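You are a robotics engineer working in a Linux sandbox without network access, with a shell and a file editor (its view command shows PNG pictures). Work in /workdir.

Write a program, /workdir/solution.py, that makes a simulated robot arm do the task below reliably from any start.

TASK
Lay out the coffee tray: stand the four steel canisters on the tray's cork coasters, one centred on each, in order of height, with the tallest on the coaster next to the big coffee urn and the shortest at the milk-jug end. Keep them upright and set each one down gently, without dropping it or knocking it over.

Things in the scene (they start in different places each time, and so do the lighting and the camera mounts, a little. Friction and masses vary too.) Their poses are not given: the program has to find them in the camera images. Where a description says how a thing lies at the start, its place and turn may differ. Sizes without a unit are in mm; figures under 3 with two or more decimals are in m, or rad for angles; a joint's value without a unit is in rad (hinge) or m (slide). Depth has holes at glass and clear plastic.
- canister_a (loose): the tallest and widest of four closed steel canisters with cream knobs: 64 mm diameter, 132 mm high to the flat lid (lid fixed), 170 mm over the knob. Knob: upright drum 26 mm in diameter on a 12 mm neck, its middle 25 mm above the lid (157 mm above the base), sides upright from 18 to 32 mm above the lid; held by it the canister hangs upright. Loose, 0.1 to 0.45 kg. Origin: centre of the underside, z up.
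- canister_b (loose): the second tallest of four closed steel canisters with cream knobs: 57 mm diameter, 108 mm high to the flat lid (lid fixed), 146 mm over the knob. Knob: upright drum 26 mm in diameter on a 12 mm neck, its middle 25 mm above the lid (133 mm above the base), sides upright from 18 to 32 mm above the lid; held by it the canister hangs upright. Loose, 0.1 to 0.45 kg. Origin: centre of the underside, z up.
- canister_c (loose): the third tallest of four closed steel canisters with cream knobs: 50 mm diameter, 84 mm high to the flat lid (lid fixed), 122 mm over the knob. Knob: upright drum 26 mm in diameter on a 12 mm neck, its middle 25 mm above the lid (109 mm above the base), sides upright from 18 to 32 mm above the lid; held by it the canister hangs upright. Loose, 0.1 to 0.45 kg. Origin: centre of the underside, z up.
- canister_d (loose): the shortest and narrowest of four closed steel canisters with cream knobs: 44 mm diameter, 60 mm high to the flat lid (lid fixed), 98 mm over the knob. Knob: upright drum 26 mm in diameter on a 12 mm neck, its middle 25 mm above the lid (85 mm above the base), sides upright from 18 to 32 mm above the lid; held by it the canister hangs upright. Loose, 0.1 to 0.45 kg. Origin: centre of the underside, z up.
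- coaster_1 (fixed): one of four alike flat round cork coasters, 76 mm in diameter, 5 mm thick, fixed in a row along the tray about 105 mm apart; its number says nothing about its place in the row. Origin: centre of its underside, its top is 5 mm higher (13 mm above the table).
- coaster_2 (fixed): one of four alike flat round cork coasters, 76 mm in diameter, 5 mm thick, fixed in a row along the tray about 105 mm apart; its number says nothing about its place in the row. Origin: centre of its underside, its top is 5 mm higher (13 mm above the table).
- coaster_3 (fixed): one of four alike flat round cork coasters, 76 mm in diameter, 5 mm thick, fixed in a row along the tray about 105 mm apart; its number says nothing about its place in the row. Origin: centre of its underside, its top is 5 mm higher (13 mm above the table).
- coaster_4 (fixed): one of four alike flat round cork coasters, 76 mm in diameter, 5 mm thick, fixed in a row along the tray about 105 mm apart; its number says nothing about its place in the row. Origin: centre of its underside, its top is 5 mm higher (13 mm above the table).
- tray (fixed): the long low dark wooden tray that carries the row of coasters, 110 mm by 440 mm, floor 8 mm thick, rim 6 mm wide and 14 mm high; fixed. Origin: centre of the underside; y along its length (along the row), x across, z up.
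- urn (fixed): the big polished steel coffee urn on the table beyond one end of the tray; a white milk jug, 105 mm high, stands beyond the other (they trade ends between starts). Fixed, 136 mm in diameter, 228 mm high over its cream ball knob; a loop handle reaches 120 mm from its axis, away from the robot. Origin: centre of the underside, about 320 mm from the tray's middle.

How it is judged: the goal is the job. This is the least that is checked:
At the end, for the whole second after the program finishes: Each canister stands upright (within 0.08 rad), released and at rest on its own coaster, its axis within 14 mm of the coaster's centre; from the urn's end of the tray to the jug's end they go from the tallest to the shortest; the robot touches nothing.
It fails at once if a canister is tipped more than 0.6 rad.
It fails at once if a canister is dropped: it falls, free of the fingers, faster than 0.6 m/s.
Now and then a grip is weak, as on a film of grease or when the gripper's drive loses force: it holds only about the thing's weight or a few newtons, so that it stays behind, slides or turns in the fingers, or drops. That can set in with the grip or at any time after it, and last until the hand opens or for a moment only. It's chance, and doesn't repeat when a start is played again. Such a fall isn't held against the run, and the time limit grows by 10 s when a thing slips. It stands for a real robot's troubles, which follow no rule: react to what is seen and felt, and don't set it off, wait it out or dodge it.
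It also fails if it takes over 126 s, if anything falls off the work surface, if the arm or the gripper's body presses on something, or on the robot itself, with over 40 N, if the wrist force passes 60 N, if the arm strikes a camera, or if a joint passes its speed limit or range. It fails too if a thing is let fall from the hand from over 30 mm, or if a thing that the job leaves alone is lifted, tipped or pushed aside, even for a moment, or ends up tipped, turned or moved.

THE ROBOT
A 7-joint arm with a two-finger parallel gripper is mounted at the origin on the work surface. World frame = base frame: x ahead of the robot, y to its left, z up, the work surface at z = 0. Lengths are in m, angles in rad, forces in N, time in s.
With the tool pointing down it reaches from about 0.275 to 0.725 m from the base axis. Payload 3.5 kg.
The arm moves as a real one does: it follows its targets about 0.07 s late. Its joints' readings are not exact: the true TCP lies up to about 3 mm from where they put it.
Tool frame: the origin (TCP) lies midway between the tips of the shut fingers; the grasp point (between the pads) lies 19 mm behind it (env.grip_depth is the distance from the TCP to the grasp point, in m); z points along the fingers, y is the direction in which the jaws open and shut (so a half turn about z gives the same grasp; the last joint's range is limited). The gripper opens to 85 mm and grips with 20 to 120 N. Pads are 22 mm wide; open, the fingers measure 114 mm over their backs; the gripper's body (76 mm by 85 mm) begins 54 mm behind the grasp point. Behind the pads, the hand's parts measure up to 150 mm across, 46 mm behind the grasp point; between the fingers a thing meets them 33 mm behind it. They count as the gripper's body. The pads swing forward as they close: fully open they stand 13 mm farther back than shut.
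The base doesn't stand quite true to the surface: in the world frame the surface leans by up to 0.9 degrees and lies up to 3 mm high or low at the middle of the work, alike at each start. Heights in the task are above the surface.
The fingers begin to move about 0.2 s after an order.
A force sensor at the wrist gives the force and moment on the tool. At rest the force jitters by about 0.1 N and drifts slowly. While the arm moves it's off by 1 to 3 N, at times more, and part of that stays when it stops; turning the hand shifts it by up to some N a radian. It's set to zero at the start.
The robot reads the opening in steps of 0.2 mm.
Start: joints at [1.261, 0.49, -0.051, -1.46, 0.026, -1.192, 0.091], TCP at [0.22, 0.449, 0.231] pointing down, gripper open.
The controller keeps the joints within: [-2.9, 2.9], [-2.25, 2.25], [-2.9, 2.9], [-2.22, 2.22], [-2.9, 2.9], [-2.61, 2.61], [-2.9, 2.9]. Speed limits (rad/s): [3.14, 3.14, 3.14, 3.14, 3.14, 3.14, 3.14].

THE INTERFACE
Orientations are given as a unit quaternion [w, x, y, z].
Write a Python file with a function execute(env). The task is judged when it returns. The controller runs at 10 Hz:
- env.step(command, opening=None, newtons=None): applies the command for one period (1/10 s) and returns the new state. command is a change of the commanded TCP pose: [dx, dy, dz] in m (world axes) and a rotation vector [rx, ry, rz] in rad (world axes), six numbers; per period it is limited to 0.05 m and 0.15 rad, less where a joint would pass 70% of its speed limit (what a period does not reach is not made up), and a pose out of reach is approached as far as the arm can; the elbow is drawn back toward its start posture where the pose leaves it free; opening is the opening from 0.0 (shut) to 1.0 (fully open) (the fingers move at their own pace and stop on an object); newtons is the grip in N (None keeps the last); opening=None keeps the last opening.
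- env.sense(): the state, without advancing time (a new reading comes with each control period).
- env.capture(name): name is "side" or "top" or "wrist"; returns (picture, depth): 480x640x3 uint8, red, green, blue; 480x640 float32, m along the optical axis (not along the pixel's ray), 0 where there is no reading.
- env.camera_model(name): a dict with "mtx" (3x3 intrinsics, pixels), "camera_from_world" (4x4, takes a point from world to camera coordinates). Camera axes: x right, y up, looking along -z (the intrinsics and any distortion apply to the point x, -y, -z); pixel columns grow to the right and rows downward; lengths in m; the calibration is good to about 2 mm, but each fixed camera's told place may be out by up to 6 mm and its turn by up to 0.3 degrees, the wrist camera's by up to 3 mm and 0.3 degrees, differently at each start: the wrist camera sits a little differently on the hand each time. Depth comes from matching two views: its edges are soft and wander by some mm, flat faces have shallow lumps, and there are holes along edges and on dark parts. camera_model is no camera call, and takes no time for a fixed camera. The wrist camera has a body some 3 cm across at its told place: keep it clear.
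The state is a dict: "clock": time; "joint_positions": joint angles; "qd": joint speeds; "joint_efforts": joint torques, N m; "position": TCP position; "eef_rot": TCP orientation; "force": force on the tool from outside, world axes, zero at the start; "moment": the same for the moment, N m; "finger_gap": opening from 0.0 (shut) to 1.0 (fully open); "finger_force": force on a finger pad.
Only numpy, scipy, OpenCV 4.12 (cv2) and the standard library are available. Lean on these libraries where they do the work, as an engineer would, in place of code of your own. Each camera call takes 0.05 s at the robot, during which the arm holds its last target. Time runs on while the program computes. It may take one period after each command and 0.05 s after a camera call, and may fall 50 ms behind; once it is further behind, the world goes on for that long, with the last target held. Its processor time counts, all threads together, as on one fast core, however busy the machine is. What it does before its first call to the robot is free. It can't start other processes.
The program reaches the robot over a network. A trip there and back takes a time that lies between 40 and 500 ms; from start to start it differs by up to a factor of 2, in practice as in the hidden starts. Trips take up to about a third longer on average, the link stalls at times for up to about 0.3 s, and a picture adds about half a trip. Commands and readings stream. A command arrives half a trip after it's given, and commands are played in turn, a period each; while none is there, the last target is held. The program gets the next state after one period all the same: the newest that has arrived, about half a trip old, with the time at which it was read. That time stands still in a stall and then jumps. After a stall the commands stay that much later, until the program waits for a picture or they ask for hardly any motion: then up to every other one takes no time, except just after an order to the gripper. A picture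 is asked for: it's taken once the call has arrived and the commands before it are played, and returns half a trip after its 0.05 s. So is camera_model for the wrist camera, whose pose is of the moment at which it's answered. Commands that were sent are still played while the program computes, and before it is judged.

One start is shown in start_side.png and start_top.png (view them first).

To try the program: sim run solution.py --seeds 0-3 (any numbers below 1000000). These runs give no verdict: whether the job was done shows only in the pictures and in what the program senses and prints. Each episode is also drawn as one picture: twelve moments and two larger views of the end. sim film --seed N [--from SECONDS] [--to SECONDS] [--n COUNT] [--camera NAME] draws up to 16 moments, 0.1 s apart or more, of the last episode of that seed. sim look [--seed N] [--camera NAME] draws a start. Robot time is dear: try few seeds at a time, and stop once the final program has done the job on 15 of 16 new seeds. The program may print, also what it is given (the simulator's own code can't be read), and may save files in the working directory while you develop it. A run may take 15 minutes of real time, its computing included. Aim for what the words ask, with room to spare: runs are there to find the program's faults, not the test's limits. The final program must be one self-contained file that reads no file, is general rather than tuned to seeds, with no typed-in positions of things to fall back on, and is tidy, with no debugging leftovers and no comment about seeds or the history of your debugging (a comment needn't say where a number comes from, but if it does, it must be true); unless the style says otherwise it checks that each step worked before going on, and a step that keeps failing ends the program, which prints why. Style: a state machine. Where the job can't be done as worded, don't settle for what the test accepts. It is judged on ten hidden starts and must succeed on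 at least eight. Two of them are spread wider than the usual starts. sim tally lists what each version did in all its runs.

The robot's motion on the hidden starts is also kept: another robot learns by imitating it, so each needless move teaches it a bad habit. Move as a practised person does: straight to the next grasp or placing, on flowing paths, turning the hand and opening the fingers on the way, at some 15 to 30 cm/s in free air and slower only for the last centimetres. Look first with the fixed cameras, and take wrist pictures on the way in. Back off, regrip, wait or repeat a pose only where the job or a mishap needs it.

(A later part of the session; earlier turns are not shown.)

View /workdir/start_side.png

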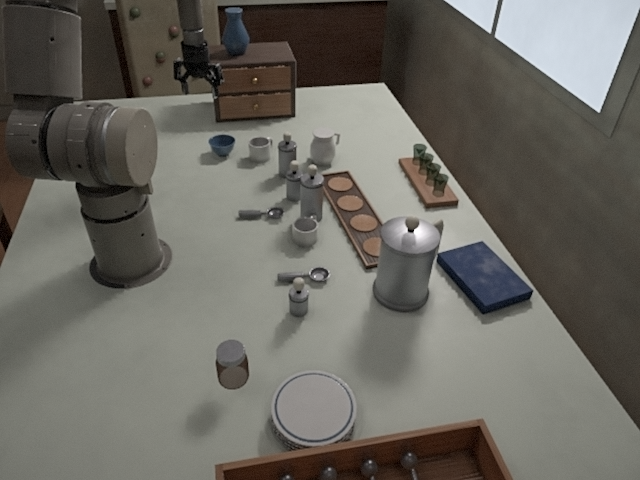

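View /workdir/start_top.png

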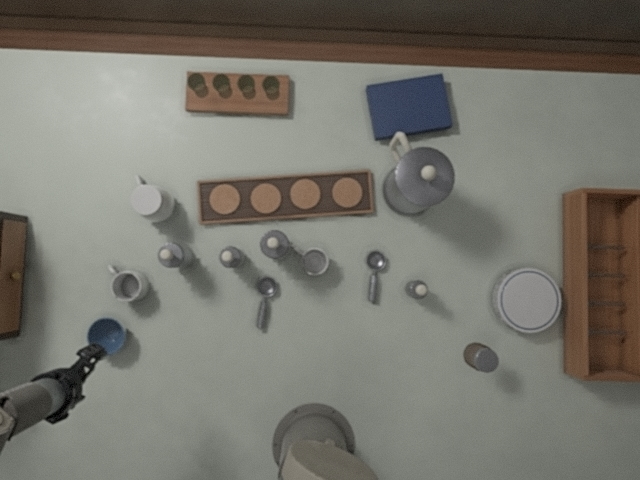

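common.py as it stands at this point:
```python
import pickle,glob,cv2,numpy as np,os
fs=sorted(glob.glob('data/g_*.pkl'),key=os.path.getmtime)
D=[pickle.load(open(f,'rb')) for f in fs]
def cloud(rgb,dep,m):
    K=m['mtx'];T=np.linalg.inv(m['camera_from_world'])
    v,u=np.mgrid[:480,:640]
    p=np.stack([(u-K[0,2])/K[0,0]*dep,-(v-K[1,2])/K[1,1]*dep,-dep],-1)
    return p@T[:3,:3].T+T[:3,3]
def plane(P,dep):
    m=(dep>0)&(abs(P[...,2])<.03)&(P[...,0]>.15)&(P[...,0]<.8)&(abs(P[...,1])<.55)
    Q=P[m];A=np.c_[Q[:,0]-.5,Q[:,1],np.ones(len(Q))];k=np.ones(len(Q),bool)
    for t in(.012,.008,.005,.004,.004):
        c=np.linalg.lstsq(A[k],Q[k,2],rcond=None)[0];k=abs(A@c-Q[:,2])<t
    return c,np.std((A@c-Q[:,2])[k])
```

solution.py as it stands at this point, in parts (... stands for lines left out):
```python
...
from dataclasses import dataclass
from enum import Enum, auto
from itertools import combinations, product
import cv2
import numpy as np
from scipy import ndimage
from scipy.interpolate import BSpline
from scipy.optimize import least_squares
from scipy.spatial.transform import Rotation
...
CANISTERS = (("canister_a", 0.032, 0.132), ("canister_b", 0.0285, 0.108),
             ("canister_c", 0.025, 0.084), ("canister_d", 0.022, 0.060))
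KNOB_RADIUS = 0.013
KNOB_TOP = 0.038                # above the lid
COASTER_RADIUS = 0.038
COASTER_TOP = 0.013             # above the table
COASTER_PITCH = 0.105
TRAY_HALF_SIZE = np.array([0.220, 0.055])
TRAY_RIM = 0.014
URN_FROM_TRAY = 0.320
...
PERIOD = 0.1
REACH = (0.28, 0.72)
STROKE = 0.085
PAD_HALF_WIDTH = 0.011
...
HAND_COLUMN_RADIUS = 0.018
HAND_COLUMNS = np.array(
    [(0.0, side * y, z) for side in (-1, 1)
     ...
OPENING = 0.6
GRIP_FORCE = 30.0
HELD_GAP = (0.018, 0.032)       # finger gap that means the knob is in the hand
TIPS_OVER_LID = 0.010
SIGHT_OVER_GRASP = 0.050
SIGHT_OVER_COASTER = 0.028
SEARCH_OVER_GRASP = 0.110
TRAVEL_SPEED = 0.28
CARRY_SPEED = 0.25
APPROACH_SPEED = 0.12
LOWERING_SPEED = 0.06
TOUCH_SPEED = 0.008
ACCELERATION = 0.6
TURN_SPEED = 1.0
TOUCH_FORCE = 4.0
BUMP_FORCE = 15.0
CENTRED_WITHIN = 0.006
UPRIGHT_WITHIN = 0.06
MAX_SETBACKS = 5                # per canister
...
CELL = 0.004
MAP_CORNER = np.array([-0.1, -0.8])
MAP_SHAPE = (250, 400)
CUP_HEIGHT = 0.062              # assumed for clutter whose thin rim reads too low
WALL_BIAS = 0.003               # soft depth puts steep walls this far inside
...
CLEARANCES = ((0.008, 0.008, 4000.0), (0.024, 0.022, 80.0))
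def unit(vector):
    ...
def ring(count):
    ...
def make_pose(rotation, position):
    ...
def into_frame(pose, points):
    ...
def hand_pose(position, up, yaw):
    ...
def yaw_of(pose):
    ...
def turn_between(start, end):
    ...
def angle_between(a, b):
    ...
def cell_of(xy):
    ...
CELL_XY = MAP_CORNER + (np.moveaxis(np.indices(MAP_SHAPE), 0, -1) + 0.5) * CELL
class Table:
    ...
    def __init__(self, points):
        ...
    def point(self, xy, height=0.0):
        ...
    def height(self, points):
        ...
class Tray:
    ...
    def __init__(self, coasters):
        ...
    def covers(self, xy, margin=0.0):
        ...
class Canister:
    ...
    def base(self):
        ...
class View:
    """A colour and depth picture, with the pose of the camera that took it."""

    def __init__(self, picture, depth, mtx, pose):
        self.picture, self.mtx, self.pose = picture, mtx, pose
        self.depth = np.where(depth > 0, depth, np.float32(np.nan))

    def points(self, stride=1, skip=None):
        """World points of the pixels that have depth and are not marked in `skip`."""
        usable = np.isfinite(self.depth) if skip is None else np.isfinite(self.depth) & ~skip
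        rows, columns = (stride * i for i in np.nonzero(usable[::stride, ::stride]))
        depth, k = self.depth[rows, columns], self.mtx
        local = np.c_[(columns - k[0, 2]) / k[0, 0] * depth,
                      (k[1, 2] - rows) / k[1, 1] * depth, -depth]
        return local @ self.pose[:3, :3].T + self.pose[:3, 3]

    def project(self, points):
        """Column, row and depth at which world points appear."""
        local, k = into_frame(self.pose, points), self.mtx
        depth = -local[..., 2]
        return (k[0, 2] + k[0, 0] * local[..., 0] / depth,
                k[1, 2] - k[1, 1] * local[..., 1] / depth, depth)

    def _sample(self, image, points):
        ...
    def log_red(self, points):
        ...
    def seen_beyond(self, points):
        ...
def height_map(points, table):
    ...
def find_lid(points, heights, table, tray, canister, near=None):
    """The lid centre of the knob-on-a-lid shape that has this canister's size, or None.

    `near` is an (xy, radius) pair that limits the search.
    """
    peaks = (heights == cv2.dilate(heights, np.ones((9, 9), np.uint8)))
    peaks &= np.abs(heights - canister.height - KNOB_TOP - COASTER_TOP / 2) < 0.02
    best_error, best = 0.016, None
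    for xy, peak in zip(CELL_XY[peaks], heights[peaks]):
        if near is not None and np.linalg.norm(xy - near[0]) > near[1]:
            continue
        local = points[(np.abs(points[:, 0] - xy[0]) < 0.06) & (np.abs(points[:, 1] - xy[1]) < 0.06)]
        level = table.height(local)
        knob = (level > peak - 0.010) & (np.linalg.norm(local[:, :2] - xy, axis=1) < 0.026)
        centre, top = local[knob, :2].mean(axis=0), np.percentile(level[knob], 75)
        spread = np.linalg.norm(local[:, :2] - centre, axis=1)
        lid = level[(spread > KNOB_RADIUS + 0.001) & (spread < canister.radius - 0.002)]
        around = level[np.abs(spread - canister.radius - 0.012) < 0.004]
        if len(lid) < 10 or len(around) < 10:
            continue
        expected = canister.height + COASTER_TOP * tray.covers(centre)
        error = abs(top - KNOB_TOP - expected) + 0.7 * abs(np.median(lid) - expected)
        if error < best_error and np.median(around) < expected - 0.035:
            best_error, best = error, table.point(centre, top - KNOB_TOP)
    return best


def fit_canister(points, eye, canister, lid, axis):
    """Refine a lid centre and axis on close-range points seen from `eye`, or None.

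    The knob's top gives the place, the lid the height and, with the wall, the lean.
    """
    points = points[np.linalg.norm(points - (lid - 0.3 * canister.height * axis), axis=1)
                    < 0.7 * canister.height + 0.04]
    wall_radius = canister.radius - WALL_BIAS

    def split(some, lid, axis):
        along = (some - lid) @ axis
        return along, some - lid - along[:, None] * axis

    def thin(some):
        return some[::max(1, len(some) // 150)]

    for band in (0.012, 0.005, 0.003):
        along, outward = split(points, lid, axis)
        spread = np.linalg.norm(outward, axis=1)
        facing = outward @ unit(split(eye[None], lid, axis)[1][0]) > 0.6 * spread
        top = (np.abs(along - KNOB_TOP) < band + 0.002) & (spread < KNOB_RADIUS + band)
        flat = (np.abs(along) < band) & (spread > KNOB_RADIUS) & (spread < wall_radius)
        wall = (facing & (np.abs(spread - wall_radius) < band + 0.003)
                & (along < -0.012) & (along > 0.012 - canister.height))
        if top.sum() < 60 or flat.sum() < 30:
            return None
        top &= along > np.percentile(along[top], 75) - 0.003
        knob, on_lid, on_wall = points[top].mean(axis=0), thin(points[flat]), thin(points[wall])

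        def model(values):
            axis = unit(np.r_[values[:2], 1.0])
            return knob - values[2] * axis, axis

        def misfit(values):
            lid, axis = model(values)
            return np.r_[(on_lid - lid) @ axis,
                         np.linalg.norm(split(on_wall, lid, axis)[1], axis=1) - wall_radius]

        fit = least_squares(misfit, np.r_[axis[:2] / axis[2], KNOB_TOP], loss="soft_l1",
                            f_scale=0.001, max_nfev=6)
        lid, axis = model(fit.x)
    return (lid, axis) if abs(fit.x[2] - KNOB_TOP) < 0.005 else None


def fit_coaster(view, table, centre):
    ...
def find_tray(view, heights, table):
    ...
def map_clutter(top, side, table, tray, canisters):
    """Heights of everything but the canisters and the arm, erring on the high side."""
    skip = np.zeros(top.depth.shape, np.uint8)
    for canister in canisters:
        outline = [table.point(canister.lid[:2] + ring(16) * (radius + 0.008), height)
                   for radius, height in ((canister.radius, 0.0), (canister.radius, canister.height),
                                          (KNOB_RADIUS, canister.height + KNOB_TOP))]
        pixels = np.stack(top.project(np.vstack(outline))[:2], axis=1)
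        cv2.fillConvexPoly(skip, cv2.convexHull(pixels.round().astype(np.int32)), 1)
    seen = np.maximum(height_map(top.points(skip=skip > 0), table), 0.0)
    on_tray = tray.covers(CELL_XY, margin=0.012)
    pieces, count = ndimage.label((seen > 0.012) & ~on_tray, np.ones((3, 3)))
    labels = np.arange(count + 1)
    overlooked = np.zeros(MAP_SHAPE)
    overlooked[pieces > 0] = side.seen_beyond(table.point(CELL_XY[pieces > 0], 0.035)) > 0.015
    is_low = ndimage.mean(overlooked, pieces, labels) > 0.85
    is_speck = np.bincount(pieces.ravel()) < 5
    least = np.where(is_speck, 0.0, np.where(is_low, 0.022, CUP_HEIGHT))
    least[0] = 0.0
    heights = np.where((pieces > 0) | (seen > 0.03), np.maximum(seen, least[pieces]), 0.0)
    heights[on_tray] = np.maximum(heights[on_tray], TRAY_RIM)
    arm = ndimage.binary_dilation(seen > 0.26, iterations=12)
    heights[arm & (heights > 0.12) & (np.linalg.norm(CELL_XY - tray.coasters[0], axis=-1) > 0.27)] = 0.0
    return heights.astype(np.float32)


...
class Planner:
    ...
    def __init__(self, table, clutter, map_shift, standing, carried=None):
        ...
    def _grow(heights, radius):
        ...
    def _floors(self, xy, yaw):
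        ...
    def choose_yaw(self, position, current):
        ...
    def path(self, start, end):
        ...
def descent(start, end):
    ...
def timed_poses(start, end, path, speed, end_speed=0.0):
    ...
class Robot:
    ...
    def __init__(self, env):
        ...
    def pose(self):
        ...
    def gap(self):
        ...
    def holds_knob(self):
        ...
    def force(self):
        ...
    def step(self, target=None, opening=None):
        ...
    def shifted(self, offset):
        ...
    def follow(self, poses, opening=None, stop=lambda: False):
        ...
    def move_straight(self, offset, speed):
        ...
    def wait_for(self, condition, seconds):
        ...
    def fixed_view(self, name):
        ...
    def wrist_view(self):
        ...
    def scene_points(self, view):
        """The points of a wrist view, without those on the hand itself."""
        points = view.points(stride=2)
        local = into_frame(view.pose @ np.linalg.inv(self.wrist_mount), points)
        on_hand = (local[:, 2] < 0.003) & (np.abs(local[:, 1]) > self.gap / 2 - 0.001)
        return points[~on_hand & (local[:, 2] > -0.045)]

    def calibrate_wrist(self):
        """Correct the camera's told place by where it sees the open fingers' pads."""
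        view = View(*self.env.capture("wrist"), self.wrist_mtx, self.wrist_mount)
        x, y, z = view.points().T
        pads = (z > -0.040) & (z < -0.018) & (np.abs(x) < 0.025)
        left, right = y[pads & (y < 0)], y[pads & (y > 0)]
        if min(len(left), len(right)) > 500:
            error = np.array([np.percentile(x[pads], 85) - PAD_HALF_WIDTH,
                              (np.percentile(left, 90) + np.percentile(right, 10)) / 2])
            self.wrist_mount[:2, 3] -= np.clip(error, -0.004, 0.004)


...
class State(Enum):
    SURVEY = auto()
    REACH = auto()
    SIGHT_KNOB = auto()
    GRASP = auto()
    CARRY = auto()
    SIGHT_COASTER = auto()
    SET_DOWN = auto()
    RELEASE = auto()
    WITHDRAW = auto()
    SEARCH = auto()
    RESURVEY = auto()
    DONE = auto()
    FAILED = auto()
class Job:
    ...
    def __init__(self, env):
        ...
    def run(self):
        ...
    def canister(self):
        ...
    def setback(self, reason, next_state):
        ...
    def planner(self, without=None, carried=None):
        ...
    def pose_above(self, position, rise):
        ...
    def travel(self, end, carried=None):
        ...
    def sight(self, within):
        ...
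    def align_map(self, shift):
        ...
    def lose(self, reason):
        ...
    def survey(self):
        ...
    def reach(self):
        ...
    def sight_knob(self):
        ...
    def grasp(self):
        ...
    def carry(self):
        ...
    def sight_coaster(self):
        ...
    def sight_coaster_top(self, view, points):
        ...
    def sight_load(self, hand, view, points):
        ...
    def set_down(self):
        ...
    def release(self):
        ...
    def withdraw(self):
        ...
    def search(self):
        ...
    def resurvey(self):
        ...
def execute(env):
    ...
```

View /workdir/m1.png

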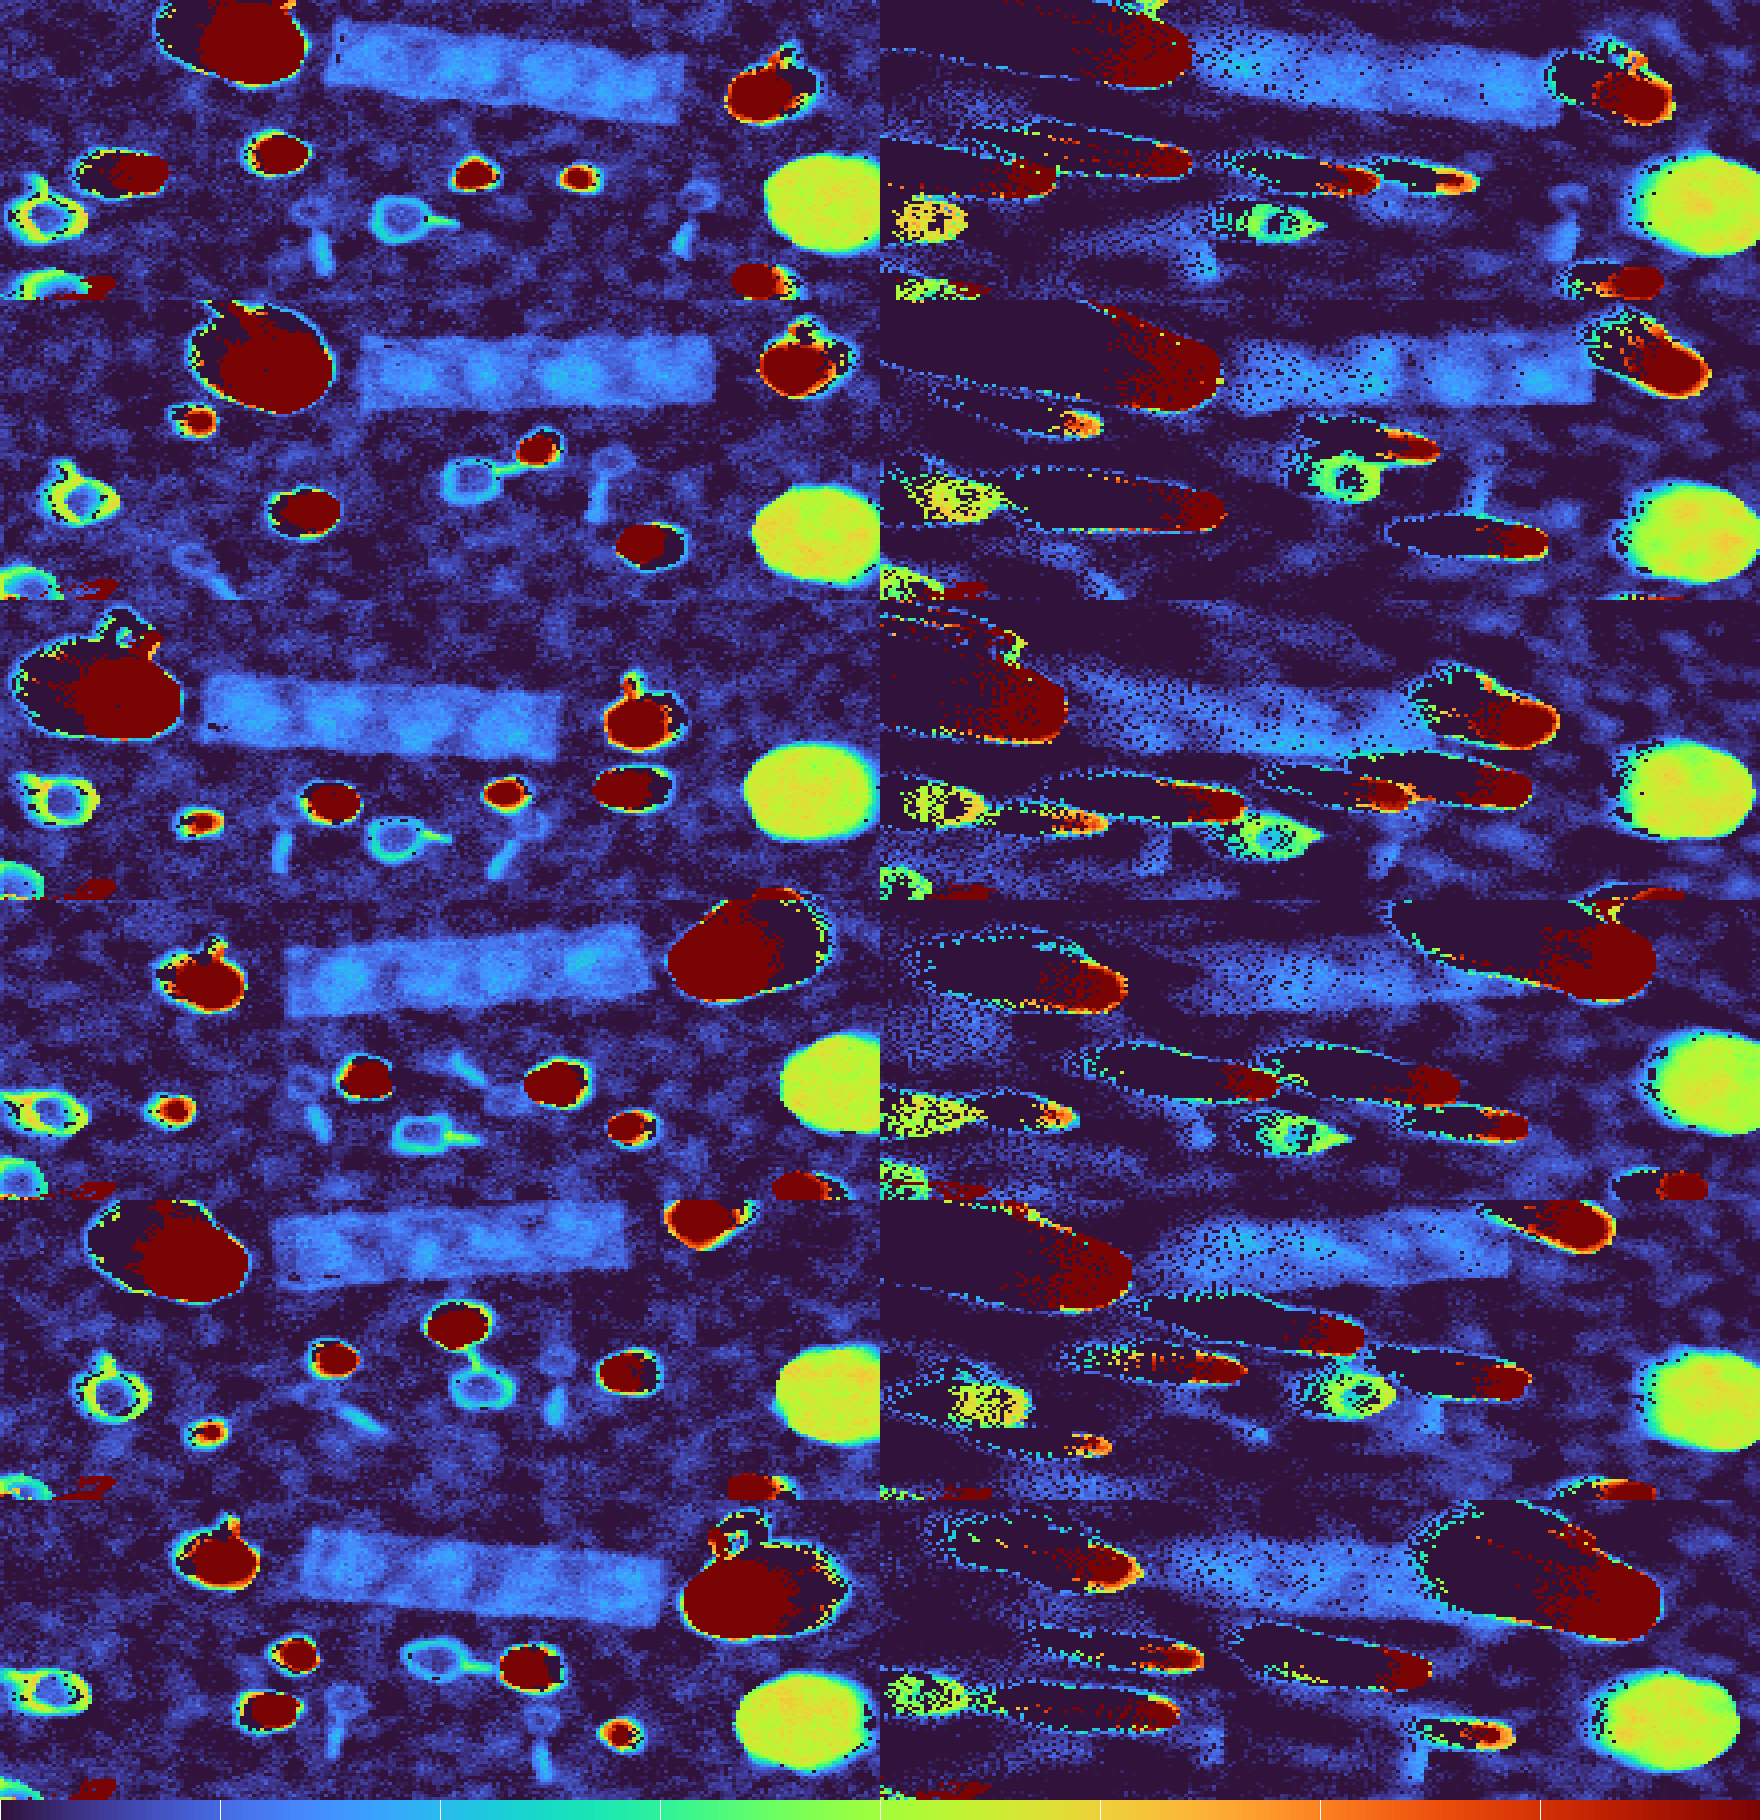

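```bash
cd /workdir; cat > t7.py <<'E'
from common import D
from solution import *
import pickle
np.set_printoptions(precision=1,suppress=True,linewidth=200)
def feats(points,table):
  heights=height_map(points,table)
  peaks=(heights == cv2.dilate(heights, np.ones((9, 9), np.uint8)))&(heights>.08)&(heights<.2)
  for xy,peak in zip(CELL_XY[peaks],heights[peaks]):
    local = points[(np.abs(points[:, 0] - xy[0]) < 0.07) & (np.abs(points[:, 1] - xy[1]) < 0.07)]
    level = table.height(local)
    knob = (level > peak - 0.010) & (np.linalg.norm(local[:, :2] - xy, axis=1) < 0.026)
    centre, top = local[knob, :2].mean(axis=0), np.percentile(level[knob], 75)
    n,R,H=min(CANISTERS,key=lambda c:abs(c[2]+.038-top))
    if abs(top-H-.038)>.014: continue
    sp=np.linalg.norm(local[:, :2] - centre, axis=1)
    k=(level>top-.012)&(sp<R+.016); b=(level>top-.038-.012)&(sp<R+.016)
    ek=np.sqrt(np.linalg.eigvalsh(np.cov(local[k,:2].T)))*2 if k.sum()>3 else np.zeros(2);eb=np.sqrt(np.linalg.eigvalsh(np.cov(local[b,:2].T)))*2
    lid=level[(sp>.014)&(sp<R-.002)]
    yield n[-1],centre*1e3,round((top-H-.038)*1e3,1),ek*1e3,(eb-R)*1e3,round(np.linalg.norm(local[b,:2].mean(0)-centre)*1e3,1),round((np.median(lid)-H)*1e3,1)
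if __name__=='__main__':
  L=[]
  for d in D:
    v=View(*d['top'][:2],d['top'][2]['mtx'],np.linalg.inv(d['top'][2]['camera_from_world']));p=v.points();L+=list(feats(p,Table(p[::23])))
  L=[f for f in L if abs(f[4]).max()<14 and f[3][1]<22]
  for f in sorted(L,key=lambda f:f[0]): print(*f)
  log,pics,pl,cans,co=pickle.load(open('data/proto.pkl','rb'))
  for i in(1,7):
    tag,r,m,*_=pics[i];v=View(*r,m['mtx'],np.linalg.inv(m['camera_from_world']));p=v.points(2)
    for f in feats(p,Table(p[::23])): print('W',*f)
E
python3 t7.py 2>/dev/null
```

```text
a [458.1 374.7] -0.3 [ 9.5 11.7] [-4.4 -3. ] 6.5 -2.4
a [476.3  40.3] -4.4 [ 9.8 13.7] [-5.7 -1.9] 3.0 -1.0
a [398.5 158. ] -2.5 [ 9.3 12.6] [-4.7 -2.9] 2.7 -0.8
a [ 434.1 -223.5] -3.2 [ 9.7 10.2] [-7.3 -4.2] 3.2 -11.8
a [367.2 266.8] -2.5 [ 8.5 10.6] [-6.2 -2.9] 6.8 -1.2
a [ 442.1 -137.9] -2.1 [10.7 13.6] [-5.5 -2.7] 2.4 0.9
a [ 444.9 -226.4] -3.6 [11.3 12.4] [-4.4 -2.9] 1.3 -6.7
a [508.7  48.1] -2.8 [ 9.8 11.2] [-6.  -1.4] 3.5 -1.5
a [432.8 221.2] -3.3 [ 9.5 13.1] [-4.6 -2.3] 4.7 -0.6
a [535.  -16.1] -3.3 [ 9.  10.7] [-7.1 -2.5] 4.1 -2.4
a [362.  260.8] -1.8 [ 7.5 12.2] [-6.1 -4.3] 1.7 -7.4
a [ 469.  -107.2] -4.8 [ 9.4 11.4] [-5.9 -2.7] 2.6 -2.8
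b [490.9 192. ] -1.1 [10.9 12.5] [-5.7 -1.4] 1.4 -4.0
b [ 364.4 -383.3] -4.5 [ 9.5 12.2] [-6.5 -2.3] 5.4 -11.2
b [ 348.4 -249.1] -3.5 [11.1 11.8] [-4.6 -0.5] 2.0 -8.8
b [417.5 129.5] -1.9 [ 9.4 10.1] [-5.  -2.2] 4.0 -2.9
b [541.9  20.5] -5.2 [ 8.3 11.1] [-7.9 -2.3] 2.2 -5.1
b [450.9  84.4] -3.8 [10.1 13.2] [-4.7 -1.7] 2.6 -1.1
b [503.3 303.4] -3.7 [ 8.9 15. ] [-5.2 -2.6] 0.6 -16.5
b [ 343.4 -294.8] -0.8 [ 9.5 12.8] [-5.9 -1.7] 3.9 -10.9
b [554.  -33.5] -3.9 [ 9.1 11.1] [-5.5 -4.3] 3.3 -6.2
b [ 466.6 -222.8] -2.8 [ 7.8 12.2] [-7.2 -0.1] 4.9 -9.2
b [ 422.1 -194. ] -4.1 [ 9.6 11.9] [-5.9 -4.3] 3.3 -7.3
b [401.3 206.4] -3.0 [11.2 12.4] [-3.9 -3.2] 3.8 -2.2
c [457.1 -41.3] -2.6 [ 9.  11.7] [-5.6 -2.5] 0.4 -4.9
c [523.9 -42.7] -3.6 [10.  11.3] [-5.1 -2.7] 0.8 -3.2
c [ 498.9 -119.4] -2.1 [ 8.2 11.3] [-6.8 -2. ] 1.3 -6.6
c [428.5 -77.3] -5.2 [ 8.3 11.6] [-6.  -4.1] 2.2 -13.9
c [ 432.5 -331. ] -4.8 [ 8.9 11.3] [-3.9 -2.2] 5.0 -3.9
c [ 373.8 -231.5] -3.4 [ 8.2 12.6] [-6.8 -1.1] 2.6 -14.2
c [453.7 188.7] -1.7 [ 8.7 12.1] [-6.7 -1.7] 1.3 -9.4
c [442.1 -23.1] 1.1 [ 8.2 11.3] [-4.4 -3.7] 1.5 -1.5
c [ 535.  -157.4] -3.6 [ 9.2 10.9] [-4.6 -3.9] 1.9 -12.3
c [483.8 129.2] -3.3 [10.1 11.6] [-2.5 -1.5] 3.6 2.2
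c [494.8 351.1] -1.8 [8.2 8.8] [-6.9 -5.9] 2.5 -28.4
c [493.7 175.4] -3.3 [10.  10.9] [-5.6 -1.2] 4.8 -5.4
d [ 452.8 -171.4] -0.1 [ 9.1 12.2] [-3.7 -2.9] 1.5 -5.9
d [463.7 328.4] -2.6 [ 8.1 12.8] [-7.5  0.2] 1.5 -15.2
d [547.2 296.5] -1.5 [ 8.8 11. ] [-4.4 -0.3] 2.0 -10.7
d [379.7 292.5] -1.8 [8.4 9.4] [-5.6 -2.8] 2.2 -15.1
d [-27.7 717.7] -13.3 [0. 0.] [-4.5  9.8] 16.9 -58.2
d [418.7 196.1] -3.3 [ 8.2 11.4] [-4.7 -0.7] 1.8 -6.8
d [398.3 326. ] -2.2 [ 9.  11.1] [-3.3 -1. ] 1.6 -10.3
d [ 377.2 -346.8] -1.3 [ 8.7 11.6] [-2.7 -0.6] 6.8 -2.4
d [372.9 357.3] -3.9 [ 7.8 10.3] [-4.5 -1. ] 1.5 -16.9
d [519.4 114.6] -0.9 [ 7.7 10. ] [-5. -1.] 3.2 -4.0
d [364.2 282.4] -4.8 [7.9 8.9] [-7.9 -3.7] 1.6 -28.8
d [419.9 -49.8] -4.7 [10.2 11.1] [-2.6 -1.7] 1.8 -4.3
d [ 357.8 -223.3] -0.5 [ 7.4 12.2] [-7.  0.] 4.8 -2.1
W c [247.7 441.6] -2.8 [0. 0.] [-23.2  -5.9] 1.8 -79.4
W d [319.3 308.4] -13.0 [0. 0.] [ 0.9 33. ] 6.4 -60.3
W b [341.5 412. ] -11.0 [19.  43.9] [-6.4 24.4] 11.0 -108.0
W d [356.1 259.3] -3.5 [0. 0.] [-7.7 11.6] 11.9 -60.1
W a [380.3 338.7] 0.3 [0. 0.] [-16.3  10.8] 34.2 -132.1
W a [385.6 350.1] 6.3 [14.6 45.9] [-17.6  -9.8] 41.6 -131.3
W a [387.6 338.5] 3.3 [14.6 45.9] [-17.4  -4.2] 40.8 -128.6
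W c [405.3 243.9] -1.8 [2.6 8.5] [-11.8  19. ] 5.3 -83.9
W c [410.  244.2] -2.6 [2.6 8.5] [-11.1  14. ] 3.4 -84.0
W d [ 367.8 -201.2] -4.4 [11.4 29.7] [ 1.  15.3] 13.4 -60.1
W d [ 372.4 -144.4] 1.7 [19.3 32.7] [-3.1 20.8] 10.6 -59.9
```

```bash
cd /workdir; python3 - <<'E'
s=open('solution.py').read()
a=s.index('    peaks = (heights == cv2.dilate(heights, np.ones((9, 9)');b=s.index('def fit_canister')
s=s[:a]+'''    def is_disc(some, least, most):
        if len(some) < 10:
            return False
        semi_axes = 2 * np.sqrt(np.abs(np.linalg.eigvalsh(np.cov(some[:, :2].T))))
        return least < semi_axes[0] and semi_axes[1] < most

    heights = cv2.medianBlur(heights, 3)
    peaks = heights == cv2.dilate(heights, np.ones((7, 7), np.uint8))
    peaks &= np.abs(heights - canister.height - KNOB_TOP) < 0.025
    peaks &= np.linalg.norm(CELL_XY, axis=-1) < REACH[1] + 0.04
    if near is not None:
        peaks &= np.linalg.norm(CELL_XY - near[0], axis=-1) < near[1]
    points = points[table.height(points) > canister.height - 0.03]
    best_error, best = 0.012, None
    for xy, peak in zip(CELL_XY[peaks], heights[peaks]):
        local = points[np.linalg.norm(points[:, :2] - xy, axis=1) < canister.radius + 0.018]
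        level = table.height(local)
        on_knob = (np.abs(level - peak) < 0.010) & (np.linalg.norm(local[:, :2] - xy, axis=1) < 0.03)
        on_body = (level > peak - KNOB_TOP - 0.012) & (level < peak + 0.010)
        if not (is_disc(local[on_knob], 0.005, 0.019)
                and is_disc(local[on_body], canister.radius - 0.011, canister.radius + 0.005)):
            continue
        centre, lid = local[on_knob, :2].mean(axis=0), np.percentile(level[on_knob], 85) - KNOB_TOP
        error = abs(lid - canister.height - COASTER_TOP * tray.covers(centre))
        if error < best_error:
            best_error, best = error, table.point(centre, lid)
    return best


'''+s[b:]
a=s.index('        points = view.points(stride=2)\n');b=s.index('    def calibrate_wrist')
s=s[:a]+'''        rows, columns = np.indices(view.depth.shape)[:, ::2, ::2]
        local = View(None, view.depth, view.mtx, self.wrist_mount).lift(rows, columns)
        beside = np.abs(local[..., 1]) > self.gap / 2 + 0.001
        hand = (local[..., 2] < -0.045) | (beside & (local[..., 2] < 0.002))
        keep = ~ndimage.binary_dilation(hand, iterations=2) & np.isfinite(local[..., 2])
        return view.lift(rows[keep], columns[keep])

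'''+s[b:]
a=s.index('    def points(self, stride');b=s.index('    def project')
s=s[:a]+'''    def lift(self, rows, columns):
        """World points of pixels."""
        depth, k = self.depth[rows, columns], self.mtx
        local = np.stack([(columns - k[0, 2]) / k[0, 0] * depth,
                          (k[1, 2] - rows) / k[1, 1] * depth, -depth], axis=-1)
        return local @ self.pose[:3, :3].T + self.pose[:3, 3]

    def points(self, wanted=True):
        """World points of the wanted pixels that have depth."""
        return self.lift(*np.nonzero(np.isfinite(self.depth) & wanted))

'''+s[b:]
s=s.replace("top.points(skip=skip > 0)","top.points(wanted=skip == 0)")
open('solution.py','w').write(s)
E
OMP_NUM_THREADS=1 OPENBLAS_NUM_THREADS=1 python3 t6.py
```

View /workdir/m1.png

```text
State.REACH 0.184 [array([458.8, 375.1, 134.7]), array([490.5, 192.4, 110. ]), array([457.4, -41.1,  85.3]), array([ 452.7, -171.4,   64.5])] [ 648.9   77.8  639.7  -35.1  624.4 -131.8  610.7 -231.6]
    ['16ms z235 y52 n15 | base140 y28 n26', '15ms z249 y25 n17 | base52 y9 n17', '14ms z225 y3 n17 | base54 y26 n14', '15ms z201 y5 n17 | base53 y17 n13']
State.REACH 0.153 [array([476.4,  40.3, 125.8]), array([ 364.7, -383.4,  101.8]), array([523.9, -42.7,  77.1]), array([464.3, 328.1,  55.8])] [634.6 227.5 650.8 126.4 659.   21.9 674.3 -84.4]
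    ['17ms z235 y34 n23 | base47 y28 n16', '15ms z316 y-7 n34 | base47 y-32 n30', '15ms z218 y-17 n17 | base46 y-23 n13', '14ms z217 y-29 n23 | base57 y-20 n25']
State.REACH 0.124 [array([398.7, 157.9, 135.7]), array([ 348.2, -250.1,  113.4]), array([ 499.3, -119.6,   89.4]), array([547.6, 297.1,  62.1])] [ 625.9   40.5  626.4  -66.9  626.8 -168.5  628.3 -277. ]
    ['17ms z235 y43 n18 | base56 y25 n17', '15ms z275 y-5 n24 | base68 y-27 n21', '14ms z228 y-22 n16 | base57 y-32 n13', '15ms z279 y-14 n29 | base127 y-19 n34']
State.REACH 0.151 [array([ 434.1, -223.4,  134.6]), array([416.9, 129.6, 109.8]), array([428.2, -77.5,  84.4]), array([379.1, 292.3,  63. ])] [569.6 236.7 558.  125.  545.2  18.5 537.5 -81.3]
    ['17ms z235 y20 n30 | base55 y22 n26', '14ms z250 y21 n17 | base55 y16 n13', '15ms z249 y2 n19 | base55 y10 n13', '14ms z226 y24 n21 | base56 y30 n23']
State.REACH 0.137 [array([367.5, 266.6, 130.9]), array([542.2,  20.4, 104.1]), array([ 432.5, -330.9,   82.5]), array([418.1, 195.8,  57.6])] [ 676.   154.7  680.7   40.6  692.5  -61.7  695.4 -163.2]
    ['16ms z235 y48 n14 | base62 y30 n20', '14ms z247 y15 n17 | base51 y24 n13', '13ms z269 y-7 n26 | base203 y-22 n29', '13ms z222 y0 n23 | base95 y-21 n26']
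State.REACH 0.14 [array([ 441.9, -137.6,  128.6]), array([450.7,  84.8, 102.9]), array([ 373.6, -231.2,   80.6]), array([398.5, 326.3,  56.1])] [ 644.5 -189.8  630.   -80.4  628.8   17.2  616.4  126.2]
    ['16ms z235 y21 n28 | base48 y0 n15', '14ms z267 y6 n22 | base48 y-15 n16', '14ms z243 y-23 n21 | base48 y-41 n21', '14ms z218 y0 n23 | base48 y-1 n18']
State.REACH 0.135 [array([ 445.6, -226.8,  137.9]), array([503.3, 303.4, 112. ]), array([453.6, 189.1,  89.8]), array([ 377.3, -347.1,   69.1])] [ 600.7   85.3  591.1  -21.1  588.2 -119.   574.9 -222. ]
    ['17ms z235 y20 n31 | base59 y12 n20', '15ms z279 y-3 n20 | base173 y23 n26', '14ms z254 y22 n20 | base97 y40 n22', '14ms z230 y0 n21 | base72 y-29 n16']
State.REACH 0.134 [array([508.7,  48.6, 128.9]), array([ 343.2, -294.9,  110.9]), array([441.1, -23.4,  85.6]), array([372.2, 358. ,  56.6])] [ 633.5  183.2  644.3   71.   653.   -34.1  667.8 -136.2]
    ['17ms z235 y35 n23 | base50 y24 n14', '14ms z319 y-6 n31 | base49 y-15 n25', '15ms z245 y-7 n19 | base78 y-28 n17', '15ms z243 y9 n27 | base87 y-20 n31']
State.REACH 0.125 [array([432.5, 220.4, 132.9]), array([553.9, -33.5, 109.2]), array([ 535.5, -158.6,   86.1]), array([519.3, 114.6,  63. ])] [ 663.8 -104.5  660.1    0.9  661.1  107.8  674.2  212. ]
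    ['17ms z235 y44 n17 | base56 y16 n24', '15ms z251 y5 n16 | base54 y38 n13', '14ms z227 y9 n17 | base54 y22 n19', '14ms z202 y16 n16 | base66 y17 n15']
State.REACH 0.14 [array([535. , -16.6, 130. ]), array([ 466.1, -223.4,  107.4]), array([483.9, 128.8,  82.3]), array([363.6, 282.3,  57.4])] [ 667.2  149.7  673.3   35.1  684.8  -71.3  690.  -162.8]
    ['17ms z235 y32 n25 | base61 y21 n16', '17ms z293 y-4 n25 | base52 y-14 n20', '14ms z223 y2 n17 | base88 y-23 n20', '13ms z245 y7 n27 | base89 y-34 n30']
State.REACH 0.129 [array([362. , 260.9, 132.5]), array([ 422.3, -193.8,  107.7]), array([495.1, 351.7,  83.2]), array([420.1, -50.4,  58.5])] [ 610.6   59.8  597.5  -39.8  581.2 -138.   566.5 -242.2]
    ['17ms z235 y48 n14 | base52 y27 n19', '14ms z271 y1 n21 | base52 y30 n15', '14ms z247 y31 n24 | base90 y29 n28', '14ms z201 y10 n17 | base53 y11 n16']
State.REACH 0.142 [array([ 469.1, -107.7,  123.5]), array([401.1, 206.3, 103.7]), array([493.7, 175.1,  77.1]), array([ 357.5, -223.6,   57.1])] [ 601.6 -214.4  617.  -107.2  628.    -3.7  639.7  106. ]
    ['16ms z234 y25 n27 | base55 y1 n15', '14ms z288 y14 n26 | base84 y15 n23', '14ms z241 y19 n21 | base47 y21 n15', '14ms z217 y-6 n22 | base84 y5 n25']
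```

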